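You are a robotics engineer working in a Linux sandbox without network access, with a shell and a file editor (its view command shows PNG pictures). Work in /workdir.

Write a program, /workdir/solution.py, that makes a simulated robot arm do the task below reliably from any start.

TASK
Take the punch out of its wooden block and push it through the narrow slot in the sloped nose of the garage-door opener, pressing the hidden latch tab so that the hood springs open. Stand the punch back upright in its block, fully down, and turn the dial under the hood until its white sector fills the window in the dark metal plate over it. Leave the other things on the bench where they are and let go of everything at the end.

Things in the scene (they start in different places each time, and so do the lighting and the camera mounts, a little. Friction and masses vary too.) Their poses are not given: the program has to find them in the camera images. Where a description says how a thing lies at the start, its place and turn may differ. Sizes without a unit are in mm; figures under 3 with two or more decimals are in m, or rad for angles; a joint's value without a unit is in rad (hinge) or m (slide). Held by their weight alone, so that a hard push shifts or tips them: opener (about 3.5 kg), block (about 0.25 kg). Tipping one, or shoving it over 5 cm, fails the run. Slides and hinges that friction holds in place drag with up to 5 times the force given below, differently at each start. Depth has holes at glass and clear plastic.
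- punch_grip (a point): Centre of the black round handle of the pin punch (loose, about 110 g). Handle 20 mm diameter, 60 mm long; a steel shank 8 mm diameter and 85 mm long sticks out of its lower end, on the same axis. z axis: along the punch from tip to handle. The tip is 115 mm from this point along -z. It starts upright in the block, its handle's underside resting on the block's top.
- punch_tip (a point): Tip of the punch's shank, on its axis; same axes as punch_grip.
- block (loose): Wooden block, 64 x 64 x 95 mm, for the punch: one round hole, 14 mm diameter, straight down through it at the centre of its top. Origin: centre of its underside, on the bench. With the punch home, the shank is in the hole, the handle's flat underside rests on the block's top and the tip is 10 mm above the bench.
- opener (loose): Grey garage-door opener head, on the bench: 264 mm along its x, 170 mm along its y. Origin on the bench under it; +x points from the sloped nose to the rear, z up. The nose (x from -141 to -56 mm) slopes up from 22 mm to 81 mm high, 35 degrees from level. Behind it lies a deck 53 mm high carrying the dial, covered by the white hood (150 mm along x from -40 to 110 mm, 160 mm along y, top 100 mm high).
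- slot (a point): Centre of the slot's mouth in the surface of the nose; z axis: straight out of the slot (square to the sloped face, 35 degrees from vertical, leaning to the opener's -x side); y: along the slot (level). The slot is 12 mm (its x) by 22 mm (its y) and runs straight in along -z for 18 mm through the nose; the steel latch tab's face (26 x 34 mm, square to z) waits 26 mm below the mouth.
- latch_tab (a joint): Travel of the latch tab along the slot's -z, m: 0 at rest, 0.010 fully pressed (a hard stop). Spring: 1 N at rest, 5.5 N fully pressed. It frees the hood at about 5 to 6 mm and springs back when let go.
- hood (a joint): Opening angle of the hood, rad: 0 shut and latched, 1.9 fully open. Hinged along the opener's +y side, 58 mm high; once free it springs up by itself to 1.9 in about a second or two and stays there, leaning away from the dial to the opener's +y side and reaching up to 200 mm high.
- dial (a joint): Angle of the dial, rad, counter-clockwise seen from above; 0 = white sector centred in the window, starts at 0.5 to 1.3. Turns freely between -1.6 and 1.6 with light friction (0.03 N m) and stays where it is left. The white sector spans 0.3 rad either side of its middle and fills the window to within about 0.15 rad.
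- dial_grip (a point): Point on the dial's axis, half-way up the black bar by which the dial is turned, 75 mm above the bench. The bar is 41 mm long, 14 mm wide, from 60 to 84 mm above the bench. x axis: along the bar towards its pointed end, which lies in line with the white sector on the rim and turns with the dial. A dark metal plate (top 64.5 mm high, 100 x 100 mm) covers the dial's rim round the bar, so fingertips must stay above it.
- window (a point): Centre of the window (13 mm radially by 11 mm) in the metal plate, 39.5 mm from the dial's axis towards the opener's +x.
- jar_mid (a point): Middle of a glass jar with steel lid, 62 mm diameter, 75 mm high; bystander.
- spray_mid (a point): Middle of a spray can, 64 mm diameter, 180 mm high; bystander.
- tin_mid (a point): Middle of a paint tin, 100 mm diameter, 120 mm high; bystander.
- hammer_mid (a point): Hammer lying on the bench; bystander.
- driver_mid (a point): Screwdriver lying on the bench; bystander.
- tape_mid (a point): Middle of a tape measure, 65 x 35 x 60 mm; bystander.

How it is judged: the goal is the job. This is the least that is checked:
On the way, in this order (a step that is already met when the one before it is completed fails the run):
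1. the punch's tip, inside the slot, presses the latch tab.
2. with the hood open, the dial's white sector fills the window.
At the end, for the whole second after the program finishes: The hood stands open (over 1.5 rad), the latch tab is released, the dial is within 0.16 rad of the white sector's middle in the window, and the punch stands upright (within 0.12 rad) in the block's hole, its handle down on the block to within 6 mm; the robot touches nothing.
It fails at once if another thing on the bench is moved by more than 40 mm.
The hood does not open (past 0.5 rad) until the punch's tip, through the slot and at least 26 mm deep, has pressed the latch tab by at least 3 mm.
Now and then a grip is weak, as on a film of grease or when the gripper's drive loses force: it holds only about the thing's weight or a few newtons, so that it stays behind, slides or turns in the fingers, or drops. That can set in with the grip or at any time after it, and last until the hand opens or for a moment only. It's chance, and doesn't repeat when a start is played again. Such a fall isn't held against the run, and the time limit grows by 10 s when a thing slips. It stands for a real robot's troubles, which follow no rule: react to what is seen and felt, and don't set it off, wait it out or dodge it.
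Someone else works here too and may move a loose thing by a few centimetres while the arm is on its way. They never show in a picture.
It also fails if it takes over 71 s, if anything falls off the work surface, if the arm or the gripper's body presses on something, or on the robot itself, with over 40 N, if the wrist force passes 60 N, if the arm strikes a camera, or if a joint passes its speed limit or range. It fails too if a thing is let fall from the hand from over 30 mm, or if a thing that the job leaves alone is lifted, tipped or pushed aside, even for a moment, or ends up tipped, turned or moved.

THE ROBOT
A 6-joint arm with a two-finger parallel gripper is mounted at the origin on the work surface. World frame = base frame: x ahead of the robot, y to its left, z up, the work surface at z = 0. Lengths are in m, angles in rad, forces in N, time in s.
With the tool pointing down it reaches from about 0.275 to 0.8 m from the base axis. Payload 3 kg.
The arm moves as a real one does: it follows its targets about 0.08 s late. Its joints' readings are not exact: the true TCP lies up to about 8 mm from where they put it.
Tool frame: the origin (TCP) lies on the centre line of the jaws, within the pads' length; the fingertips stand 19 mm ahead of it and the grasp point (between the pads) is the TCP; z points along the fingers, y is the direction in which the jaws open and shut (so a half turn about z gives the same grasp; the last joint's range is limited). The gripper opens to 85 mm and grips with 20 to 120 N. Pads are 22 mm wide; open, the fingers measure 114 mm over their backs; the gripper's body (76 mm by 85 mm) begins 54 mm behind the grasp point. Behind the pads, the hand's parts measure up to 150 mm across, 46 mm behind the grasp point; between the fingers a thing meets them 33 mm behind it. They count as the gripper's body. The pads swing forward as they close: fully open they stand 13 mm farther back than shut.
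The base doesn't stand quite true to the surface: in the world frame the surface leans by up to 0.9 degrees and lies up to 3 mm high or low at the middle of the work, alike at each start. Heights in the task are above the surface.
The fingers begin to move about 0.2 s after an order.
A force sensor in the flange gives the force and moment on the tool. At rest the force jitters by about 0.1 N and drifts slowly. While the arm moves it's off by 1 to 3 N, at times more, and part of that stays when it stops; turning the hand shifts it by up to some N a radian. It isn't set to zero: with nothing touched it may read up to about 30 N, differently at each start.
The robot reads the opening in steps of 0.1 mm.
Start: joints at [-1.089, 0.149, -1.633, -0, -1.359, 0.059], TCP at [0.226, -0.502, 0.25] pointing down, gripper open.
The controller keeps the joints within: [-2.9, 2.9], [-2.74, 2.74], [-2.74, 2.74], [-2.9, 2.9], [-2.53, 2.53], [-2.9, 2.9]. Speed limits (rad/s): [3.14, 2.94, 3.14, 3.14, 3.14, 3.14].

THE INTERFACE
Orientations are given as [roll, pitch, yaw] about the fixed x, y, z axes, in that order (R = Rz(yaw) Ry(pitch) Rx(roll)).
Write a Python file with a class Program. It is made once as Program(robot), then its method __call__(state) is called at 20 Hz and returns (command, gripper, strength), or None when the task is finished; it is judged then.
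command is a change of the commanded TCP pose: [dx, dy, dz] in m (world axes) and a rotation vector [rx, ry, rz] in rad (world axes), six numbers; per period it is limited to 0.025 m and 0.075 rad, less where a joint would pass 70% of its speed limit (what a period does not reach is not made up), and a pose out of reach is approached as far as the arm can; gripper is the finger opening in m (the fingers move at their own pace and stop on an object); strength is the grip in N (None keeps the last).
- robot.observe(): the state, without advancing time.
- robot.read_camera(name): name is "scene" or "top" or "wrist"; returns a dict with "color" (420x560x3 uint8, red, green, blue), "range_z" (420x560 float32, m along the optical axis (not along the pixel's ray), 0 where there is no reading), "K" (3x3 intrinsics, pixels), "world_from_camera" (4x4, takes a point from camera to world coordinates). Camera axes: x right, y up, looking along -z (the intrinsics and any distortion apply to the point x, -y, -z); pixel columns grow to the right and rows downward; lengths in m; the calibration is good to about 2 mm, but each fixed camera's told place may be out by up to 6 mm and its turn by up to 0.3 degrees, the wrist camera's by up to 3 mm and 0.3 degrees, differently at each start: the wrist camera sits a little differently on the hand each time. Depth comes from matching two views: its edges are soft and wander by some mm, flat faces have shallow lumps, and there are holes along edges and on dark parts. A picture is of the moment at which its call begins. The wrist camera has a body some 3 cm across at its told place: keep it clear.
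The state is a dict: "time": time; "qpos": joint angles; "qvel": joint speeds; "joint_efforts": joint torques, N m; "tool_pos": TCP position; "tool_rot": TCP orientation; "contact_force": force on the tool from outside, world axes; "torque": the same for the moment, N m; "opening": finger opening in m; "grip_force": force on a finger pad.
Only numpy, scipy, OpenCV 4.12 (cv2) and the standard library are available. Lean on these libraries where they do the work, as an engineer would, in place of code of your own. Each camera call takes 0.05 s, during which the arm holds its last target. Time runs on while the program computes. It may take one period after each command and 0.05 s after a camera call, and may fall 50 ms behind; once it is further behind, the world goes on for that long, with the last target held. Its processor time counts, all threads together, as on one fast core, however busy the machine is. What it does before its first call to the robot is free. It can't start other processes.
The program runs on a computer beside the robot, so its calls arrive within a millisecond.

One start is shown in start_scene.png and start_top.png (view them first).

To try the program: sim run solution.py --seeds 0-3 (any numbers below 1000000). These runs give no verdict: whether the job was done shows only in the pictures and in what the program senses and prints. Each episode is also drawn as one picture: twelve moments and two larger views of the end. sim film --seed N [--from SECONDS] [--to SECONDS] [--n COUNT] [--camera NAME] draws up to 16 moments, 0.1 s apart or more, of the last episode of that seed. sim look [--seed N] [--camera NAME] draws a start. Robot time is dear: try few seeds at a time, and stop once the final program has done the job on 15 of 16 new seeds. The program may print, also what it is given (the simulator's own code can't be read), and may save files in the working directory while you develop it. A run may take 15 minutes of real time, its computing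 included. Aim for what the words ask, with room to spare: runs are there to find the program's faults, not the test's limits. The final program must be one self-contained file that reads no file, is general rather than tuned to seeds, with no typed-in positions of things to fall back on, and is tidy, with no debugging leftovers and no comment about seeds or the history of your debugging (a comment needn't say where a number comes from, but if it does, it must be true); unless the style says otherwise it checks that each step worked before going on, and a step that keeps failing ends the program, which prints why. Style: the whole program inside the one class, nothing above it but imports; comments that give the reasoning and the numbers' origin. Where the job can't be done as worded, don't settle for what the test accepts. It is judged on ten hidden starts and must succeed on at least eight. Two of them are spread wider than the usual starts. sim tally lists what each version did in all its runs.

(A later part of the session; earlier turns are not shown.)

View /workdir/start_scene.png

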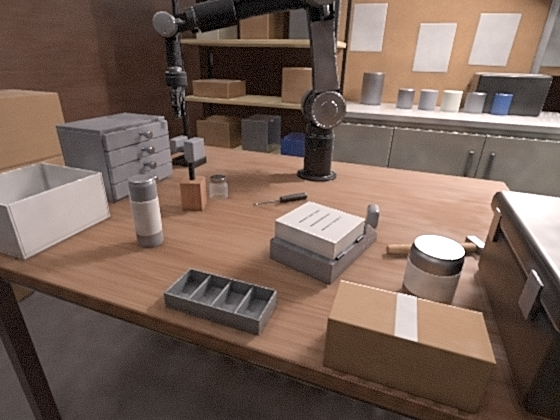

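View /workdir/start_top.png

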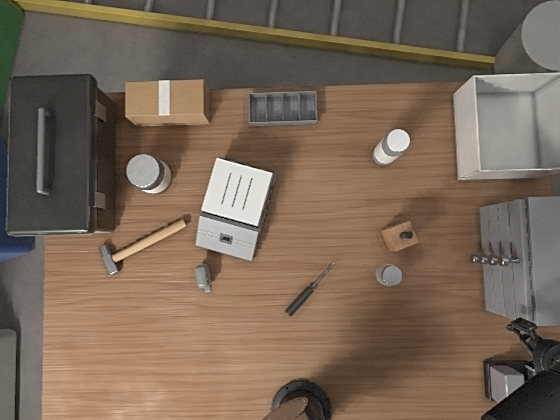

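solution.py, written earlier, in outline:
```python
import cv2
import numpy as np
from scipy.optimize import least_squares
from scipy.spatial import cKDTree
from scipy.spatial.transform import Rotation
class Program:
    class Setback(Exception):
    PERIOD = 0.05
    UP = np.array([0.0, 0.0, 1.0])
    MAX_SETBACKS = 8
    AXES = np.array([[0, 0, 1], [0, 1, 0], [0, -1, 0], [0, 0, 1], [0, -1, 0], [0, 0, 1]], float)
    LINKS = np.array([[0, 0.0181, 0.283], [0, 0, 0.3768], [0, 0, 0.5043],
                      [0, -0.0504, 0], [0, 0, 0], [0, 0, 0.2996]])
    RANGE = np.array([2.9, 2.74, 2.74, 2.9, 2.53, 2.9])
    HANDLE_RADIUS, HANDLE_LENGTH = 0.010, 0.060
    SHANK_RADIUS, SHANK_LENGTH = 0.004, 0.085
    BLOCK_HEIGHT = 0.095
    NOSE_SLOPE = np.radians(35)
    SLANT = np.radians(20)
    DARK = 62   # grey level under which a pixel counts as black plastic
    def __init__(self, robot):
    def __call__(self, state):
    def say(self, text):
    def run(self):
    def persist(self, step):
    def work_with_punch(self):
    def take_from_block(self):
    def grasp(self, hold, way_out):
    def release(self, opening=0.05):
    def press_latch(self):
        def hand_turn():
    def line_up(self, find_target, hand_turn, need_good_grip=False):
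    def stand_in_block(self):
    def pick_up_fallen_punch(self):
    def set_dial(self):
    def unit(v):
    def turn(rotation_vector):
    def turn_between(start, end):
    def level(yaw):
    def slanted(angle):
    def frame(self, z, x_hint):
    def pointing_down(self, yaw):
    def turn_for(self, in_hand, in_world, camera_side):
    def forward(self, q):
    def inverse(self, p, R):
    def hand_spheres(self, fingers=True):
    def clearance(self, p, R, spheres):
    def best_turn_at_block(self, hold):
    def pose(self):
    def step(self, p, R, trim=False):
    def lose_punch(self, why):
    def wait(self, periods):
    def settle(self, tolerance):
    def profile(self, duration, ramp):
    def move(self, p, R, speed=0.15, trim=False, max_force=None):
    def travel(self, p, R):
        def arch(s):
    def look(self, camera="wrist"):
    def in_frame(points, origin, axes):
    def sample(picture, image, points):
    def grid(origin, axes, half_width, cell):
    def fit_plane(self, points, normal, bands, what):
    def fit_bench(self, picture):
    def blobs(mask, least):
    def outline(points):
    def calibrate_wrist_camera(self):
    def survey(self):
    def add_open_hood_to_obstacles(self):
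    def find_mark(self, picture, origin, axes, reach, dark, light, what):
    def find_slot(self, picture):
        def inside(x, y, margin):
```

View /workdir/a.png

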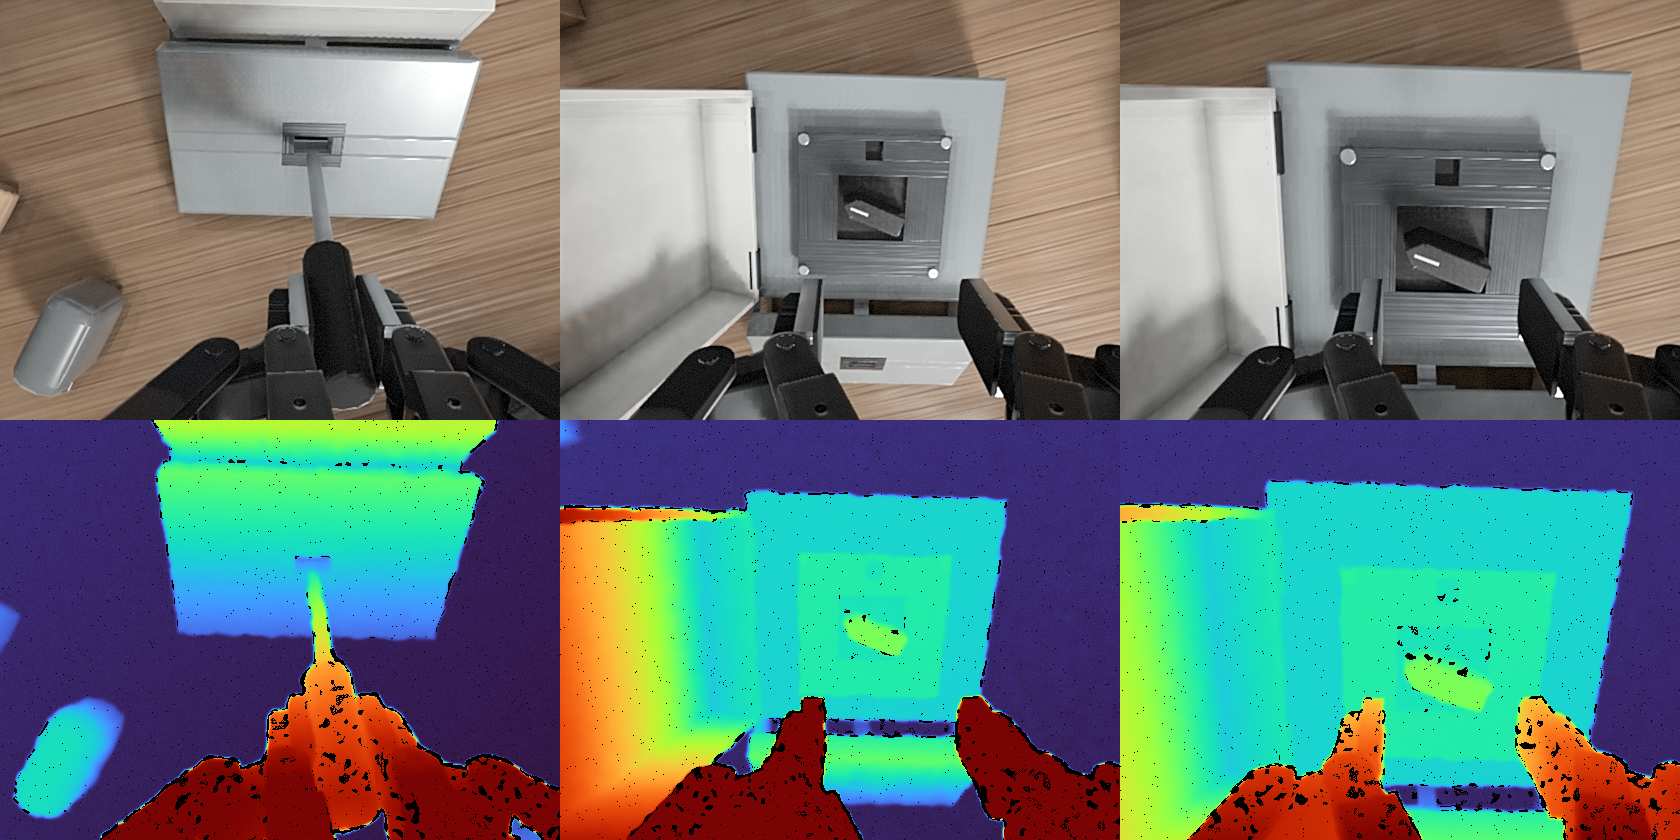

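```bash
cd /workdir; cat > jm.py <<'E'
import sys,glob,pickle,numpy as np
from scipy.spatial.transform import Rotation as Rot
from scipy.optimize import least_squares
from solution import Program
np.set_printoptions(precision=3,suppress=True,linewidth=200)
P=Program(None)
def qof(p,R,q):
    for _ in range(3):
        a,b,J=P.forward(q);q=q+np.linalg.solve(J,np.r_[p-a,P.turn_between(b,R)])
    return q
class J:
    # params: lag, Ti, band(half, rad), Td (kd/kp), visc (b/kp), wn
    def __init__(s,par,q): s.p=par;s.q=q.copy();s.r=q.copy();s.v=0*q;s.i=0*q;s.c=q.copy()
    def step(s,c):
        lag,Ti,F,Td,B,M=s.p;n=20;h=.05/n;c0=s.c
        for k in range(n):
            cc=c0+(c-c0)*(k+1)/n;rv=(cc-s.r)/lag;s.r=s.r+h*rv;e=s.r-s.q;s.i=s.i+h*e/Ti
            u=M*s.v/h+e+s.i+Td*rv
            s.v=np.sign(u)*np.maximum(abs(u)-F,0)/(M/h+Td+B);s.q=s.q+h*s.v
        s.c=c;return s.q
if __name__=='__main__':
    log,pics=pickle.load(open(sorted(glob.glob('data/run_*'))[0],'rb'))
    L=[l for l in log if 7<l['time']<24]
    C=[];Q=[]
    for l,l2 in zip(L,L[1:]):
        c=qof(l['aim'][0]+l['trim'][:3],P.turn(l['trim'][3:])@l['aim'][1],l['qpos'])
        n=round((l2['time']-l['time'])/.05)
        for k in range(n): C.append(c);Q.append(l2['qpos'] if k==n-1 else np.full(6,np.nan))
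    C=np.array(C);Q=np.array(Q)
    def res(x):
        j=J(np.exp(x.reshape(6,6)),L[0]['qpos']);return np.nan_to_num(np.array([j.step(c) for c in C])-Q)[35:]*1e3
    x0=np.log(np.outer([.05,.27,.004,.04,.02,.001],np.ones(6))).ravel()
    sp=np.tile(np.tile(np.eye(6),(1,6)),(len(C)-35,1))
    r=least_squares(lambda x:res(x).ravel(),x0,jac_sparsity=sp,diff_step=1e-3,max_nfev=30)
    print(np.exp(r.x.reshape(6,6))*1e3,res(r.x).std(0));np.save('jm.npy',np.exp(r.x.reshape(6,6)))
E
time python3 jm.py
```

```text
[[   76.464    76.232    95.903    69.593    76.948    73.218]
 [  255.833   263.345   252.771   227.037   264.771 19406.677]
 [    5.018     4.661     4.554     4.943     3.738     1.07 ]
 [   75.037    58.653    46.112     6.151    29.925    35.456]
 [   11.92     13.905     5.687    17.56     10.322    12.334]
 [    2.88      3.582     2.651     1.253     1.76      4.668]] [0.089 0.29  0.131 0.263 0.284 0.334]

real	0m56.269s
user	0m55.741s
sys	0m0.275s
```

```bash
cd /workdir; cat > cs.py <<'E'
from jm import *
from scipy.spatial import cKDTree
par=np.load('jm.npy');par[:,5]=par[:,4]
def trial(seed,K,Ks,vs,cap,v1=.05,v2=.03,mid=True):
    rng=np.random.default_rng(seed);p=par*np.exp(rng.normal(0,.12,(6,6))*np.array([.3,.3,1.5,1,1,1])[:,None])
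    a=np.radians(35)*(seed%2);yaw=rng.uniform(-.4,.4)
    out=np.cos(a)*P.UP-np.sin(a)*P.level(yaw);m=np.array([rng.uniform(.42,.58),rng.uniform(-.1,.2) if a else rng.uniform(-.35,-.15),.05 if a else .095])
    d=P.slanted(P.SLANT);tip=.118*d;R=P.turn_for(d,-out,P.level(yaw)+(.1*P.UP))
    q=P.inverse(m+.055*out-R@tip,R);q0=q+rng.normal(0,.2,6);j=J(p,q0);hist=[q0]*3;rec=[]
    def step(c,tr):
        e=(.3*hist[-1]+.5*hist[-2]+.2*hist[-3])-j.q
        e=(.8*hist[-2]+.2*hist[-1])-j.q
        v=abs(c-hist[-1])/.05;k=K+(Ks-K)*np.clip(1-v/vs,0,1)
        j.step(c+(np.clip(k*e,-cap,cap) if tr else 0));hist.append(c)
        pp,RR,_=P.forward(j.q);o=(pp+RR@tip-m)@P.frame(out,P.level(yaw));rec.append(o*1e3)
    for s in P.profile(.6,.6): step(q0+s*(q-q0),0)
    for _ in range(4): step(q,0)
    cur=[m+.055*out-R@tip]
    m=m+np.r_[rng.normal(0,.004,2),0]
    def mv(h,v):
        a=cur[0];b=m+h*out-R@tip
        for s in P.profile(np.linalg.norm(b-a)/v,.15 if v<.05 else .35): step(qof(a+s*(b-a),R,hist[-1]),1)
        cur[0]=b
    mv(.02,v1)
    for _ in range(4 if mid else 1): step(hist[-1],1)
    e0=np.hypot(*rec[-1][:2])
    mv(-.034,v2);r=np.array(rec);r1=r[(r[:,2]<2)&(r[:,2]>-2)];r2=r[r[:,2]<0]
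    return e0,abs(r1[:,0]).max(),np.hypot(*r1[:,:2].T).max(),abs(r2[:,0]).max(),np.hypot(*r2[:,:2].T).max()
if __name__=='__main__':
  for a in [(0,0,.02,.005),(.5,.5,.02,.005),(.8,.8,.02,.005),(1.2,1.2,.02,.005),(.5,2,.02,.005),(.5,3,.02,.005),(.5,2,.04,.005),(.3,2,.03,.005),(.5,2,.02,.005,.08,.02),(.5,2,.02,.005,.08,.03)]:
    r=np.array([trial(s,*a) for s in range(24)]);print(a,r.mean(0),r.max(0))
E
time python3 cs.py
```

```text
(0, 0, 0.02, 0.005) [ 0.732 14.81  17.237 19.397 30.07 ] [  2.502 281.902 315.063 281.902 315.063]
(0.5, 0.5, 0.02, 0.005) [ 0.401 14.654 17.063 19.243 29.906] [  2.501 281.902 315.063 281.902 315.063]
(0.8, 0.8, 0.02, 0.005) [ 0.276 14.763 17.158 19.296 29.947] [  2.102 281.902 315.063 281.902 315.063]
(1.2, 1.2, 0.02, 0.005) [ 0.282 15.148 17.582 19.644 30.335] [  0.792 281.902 315.063 281.902 315.063]
(0.5, 2, 0.02, 0.005) [ 0.281 14.623 17.036 19.172 29.823] [  0.64  281.902 315.063 281.902 315.063]
(0.5, 3, 0.02, 0.005) [ 0.337 14.543 16.965 19.118 29.767] [  0.836 281.902 315.063 281.902 315.063]
(0.5, 2, 0.04, 0.005) [ 0.316 14.678 17.097 19.15  29.801] [  0.701 281.902 315.063 281.902 315.063]
(0.3, 2, 0.03, 0.005) [ 0.301 14.625 17.04  19.113 29.774] [  0.668 281.902 315.063 281.902 315.063]
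(0.5, 2, 0.02, 0.005, 0.08, 0.02) [ 0.455 14.498 16.904 18.97  29.612] [  1.475 281.902 315.063 281.902 315.063]
(0.5, 2, 0.02, 0.005, 0.08, 0.03) [ 0.455 14.609 17.039 19.17  29.826] [  1.475 281.902 315.063 281.902 315.063]

real	0m57.772s
user	0m57.949s
sys	0m0.177s
```

```bash
cd /workdir; sed -i 's/r=np.array(rec);/r=np.array(rec[n0:]);/; s/    e0=np.hypot/    n0=len(rec);e0=np.hypot/' cs.py; sed -i 's/  for a in \[.*/  for a in [(0,0,.02,.005),(.8,.8,.02,.005),(1.2,1.2,.02,.005),(1.6,1.6,.02,.005),(.5,2,.02,.005),(1,2,.02,.005),(1.2,1.2,.02,.005,.08,.03),(1,2,.02,.005,.08,.03),(1,2,.02,.005,.08,.02)]:/' cs.py; python3 cs.py
```

```text
(0, 0, 0.02, 0.005) [0.732 0.602 0.665 0.704 0.789] [2.502 3.417 3.522 4.292 4.448]
(0.8, 0.8, 0.02, 0.005) [0.276 0.556 0.586 0.601 0.643] [2.102 2.606 2.727 2.899 2.964]
(1.2, 1.2, 0.02, 0.005) [0.282 0.984 1.055 0.999 1.083] [0.792 3.091 3.341 3.091 3.341]
(1.6, 1.6, 0.02, 0.005) [0.475 1.424 1.541 1.574 1.689] [1.295 3.102 3.362 2.98  3.216]
(0.5, 2, 0.02, 0.005) [0.281 0.409 0.456 0.476 0.518] [0.64  2.239 2.361 2.239 2.361]
(1, 2, 0.02, 0.005) [0.295 0.796 0.862 0.764 0.83 ] [0.667 2.618 2.814 1.983 2.206]
(1.2, 1.2, 0.02, 0.005, 0.08, 0.03) [0.444 1.021 1.109 1.025 1.103] [1.167 2.999 3.276 2.747 2.872]
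(1, 2, 0.02, 0.005, 0.08, 0.03) [0.483 0.75  0.836 0.737 0.826] [1.189 2.097 2.399 1.696 1.759]
(1, 2, 0.02, 0.005, 0.08, 0.02) [0.483 0.352 0.394 0.38  0.417] [1.189 1.185 1.203 1.185 1.203]
```

```bash
cd /workdir; cat > cs2.py <<'E'
from cs import *
from multiprocessing import Pool
def f(a):
    r=np.array([trial(s,*a) for s in range(40)]);return a,r.mean(0),np.sort(r[:,2])[-5:],np.argsort(r[:,2])[-3:],r[:,4].max()
A=[(K,Ks,vs,cap,v1,v2) for K,Ks,vs,cap in [(.5,2,.02,.005),(.5,3,.02,.005),(.5,3,.03,.008),(.5,2,.05,.005),(.3,3,.012,.005),(.7,4,.015,.005)] for v1,v2 in[(.05,.02),(.04,.025)]]
for r in Pool(4).map(f,A): print(*r)
E
python3 cs2.py
```

```text
(0.5, 2, 0.02, 0.005, 0.05, 0.02) [0.277 0.258 0.29  0.252 0.286] [0.499 0.515 0.615 0.623 1.543] [ 7  5 21] 0.6148717853727728
(0.5, 2, 0.02, 0.005, 0.04, 0.025) [0.317 0.384 0.428 0.327 0.367] [0.707 0.717 0.884 0.962 2.179] [11  7 21] 0.8411013577476569
(0.5, 3, 0.02, 0.005, 0.05, 0.02) [0.359 0.318 0.371 0.354 0.402] [0.541 0.59  0.631 0.661 1.154] [19 15 39] 1.1539275820349153
(0.5, 3, 0.02, 0.005, 0.04, 0.025) [0.424 0.419 0.474 0.393 0.436] [0.679 0.833 1.126 1.194 1.243] [15  7 39] 0.941102993865787
(0.5, 3, 0.03, 0.008, 0.05, 0.02) [0.372 0.449 0.515 0.517 0.567] [0.737 0.767 0.773 1.222 1.5  ] [33 29 39] 1.4999608691358555
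(0.5, 3, 0.03, 0.008, 0.04, 0.025) [0.575 0.463 0.538 0.531 0.6  ] [1.13  1.187 1.191 1.192 1.422] [29 15 39] 1.3059054407443624
(0.5, 2, 0.05, 0.005, 0.05, 0.02) [0.291 0.418 0.459 0.467 0.497] [0.691 0.73  0.759 0.769 0.895] [ 7  6 24] 1.0046625539594913
(0.5, 2, 0.05, 0.005, 0.04, 0.025) [0.338 0.582 0.637 0.551 0.587] [0.861 0.878 0.882 0.965 2.051] [32 20 21] 1.0290691560882397
(0.3, 3, 0.012, 0.005, 0.05, 0.02) [0.363 0.262 0.314 0.288 0.331] [0.496 0.53  0.555 0.825 0.922] [16  5 39] 0.9217803321886183
(0.3, 3, 0.012, 0.005, 0.04, 0.025) [0.39  0.363 0.411 0.33  0.371] [0.685 0.728 0.731 0.95  1.405] [15  7 21] 0.7104977859672958
(0.7, 4, 0.015, 0.005, 0.05, 0.02) [0.396 0.423 0.496 0.435 0.505] [0.803 0.813 0.908 0.925 1.302] [35  5 39] 1.3024014258677146
(0.7, 4, 0.015, 0.005, 0.04, 0.025) [0.581 0.44  0.532 0.482 0.598] [0.861 0.898 0.947 1.09  1.211] [ 0 15 22] 1.223043246919863
```

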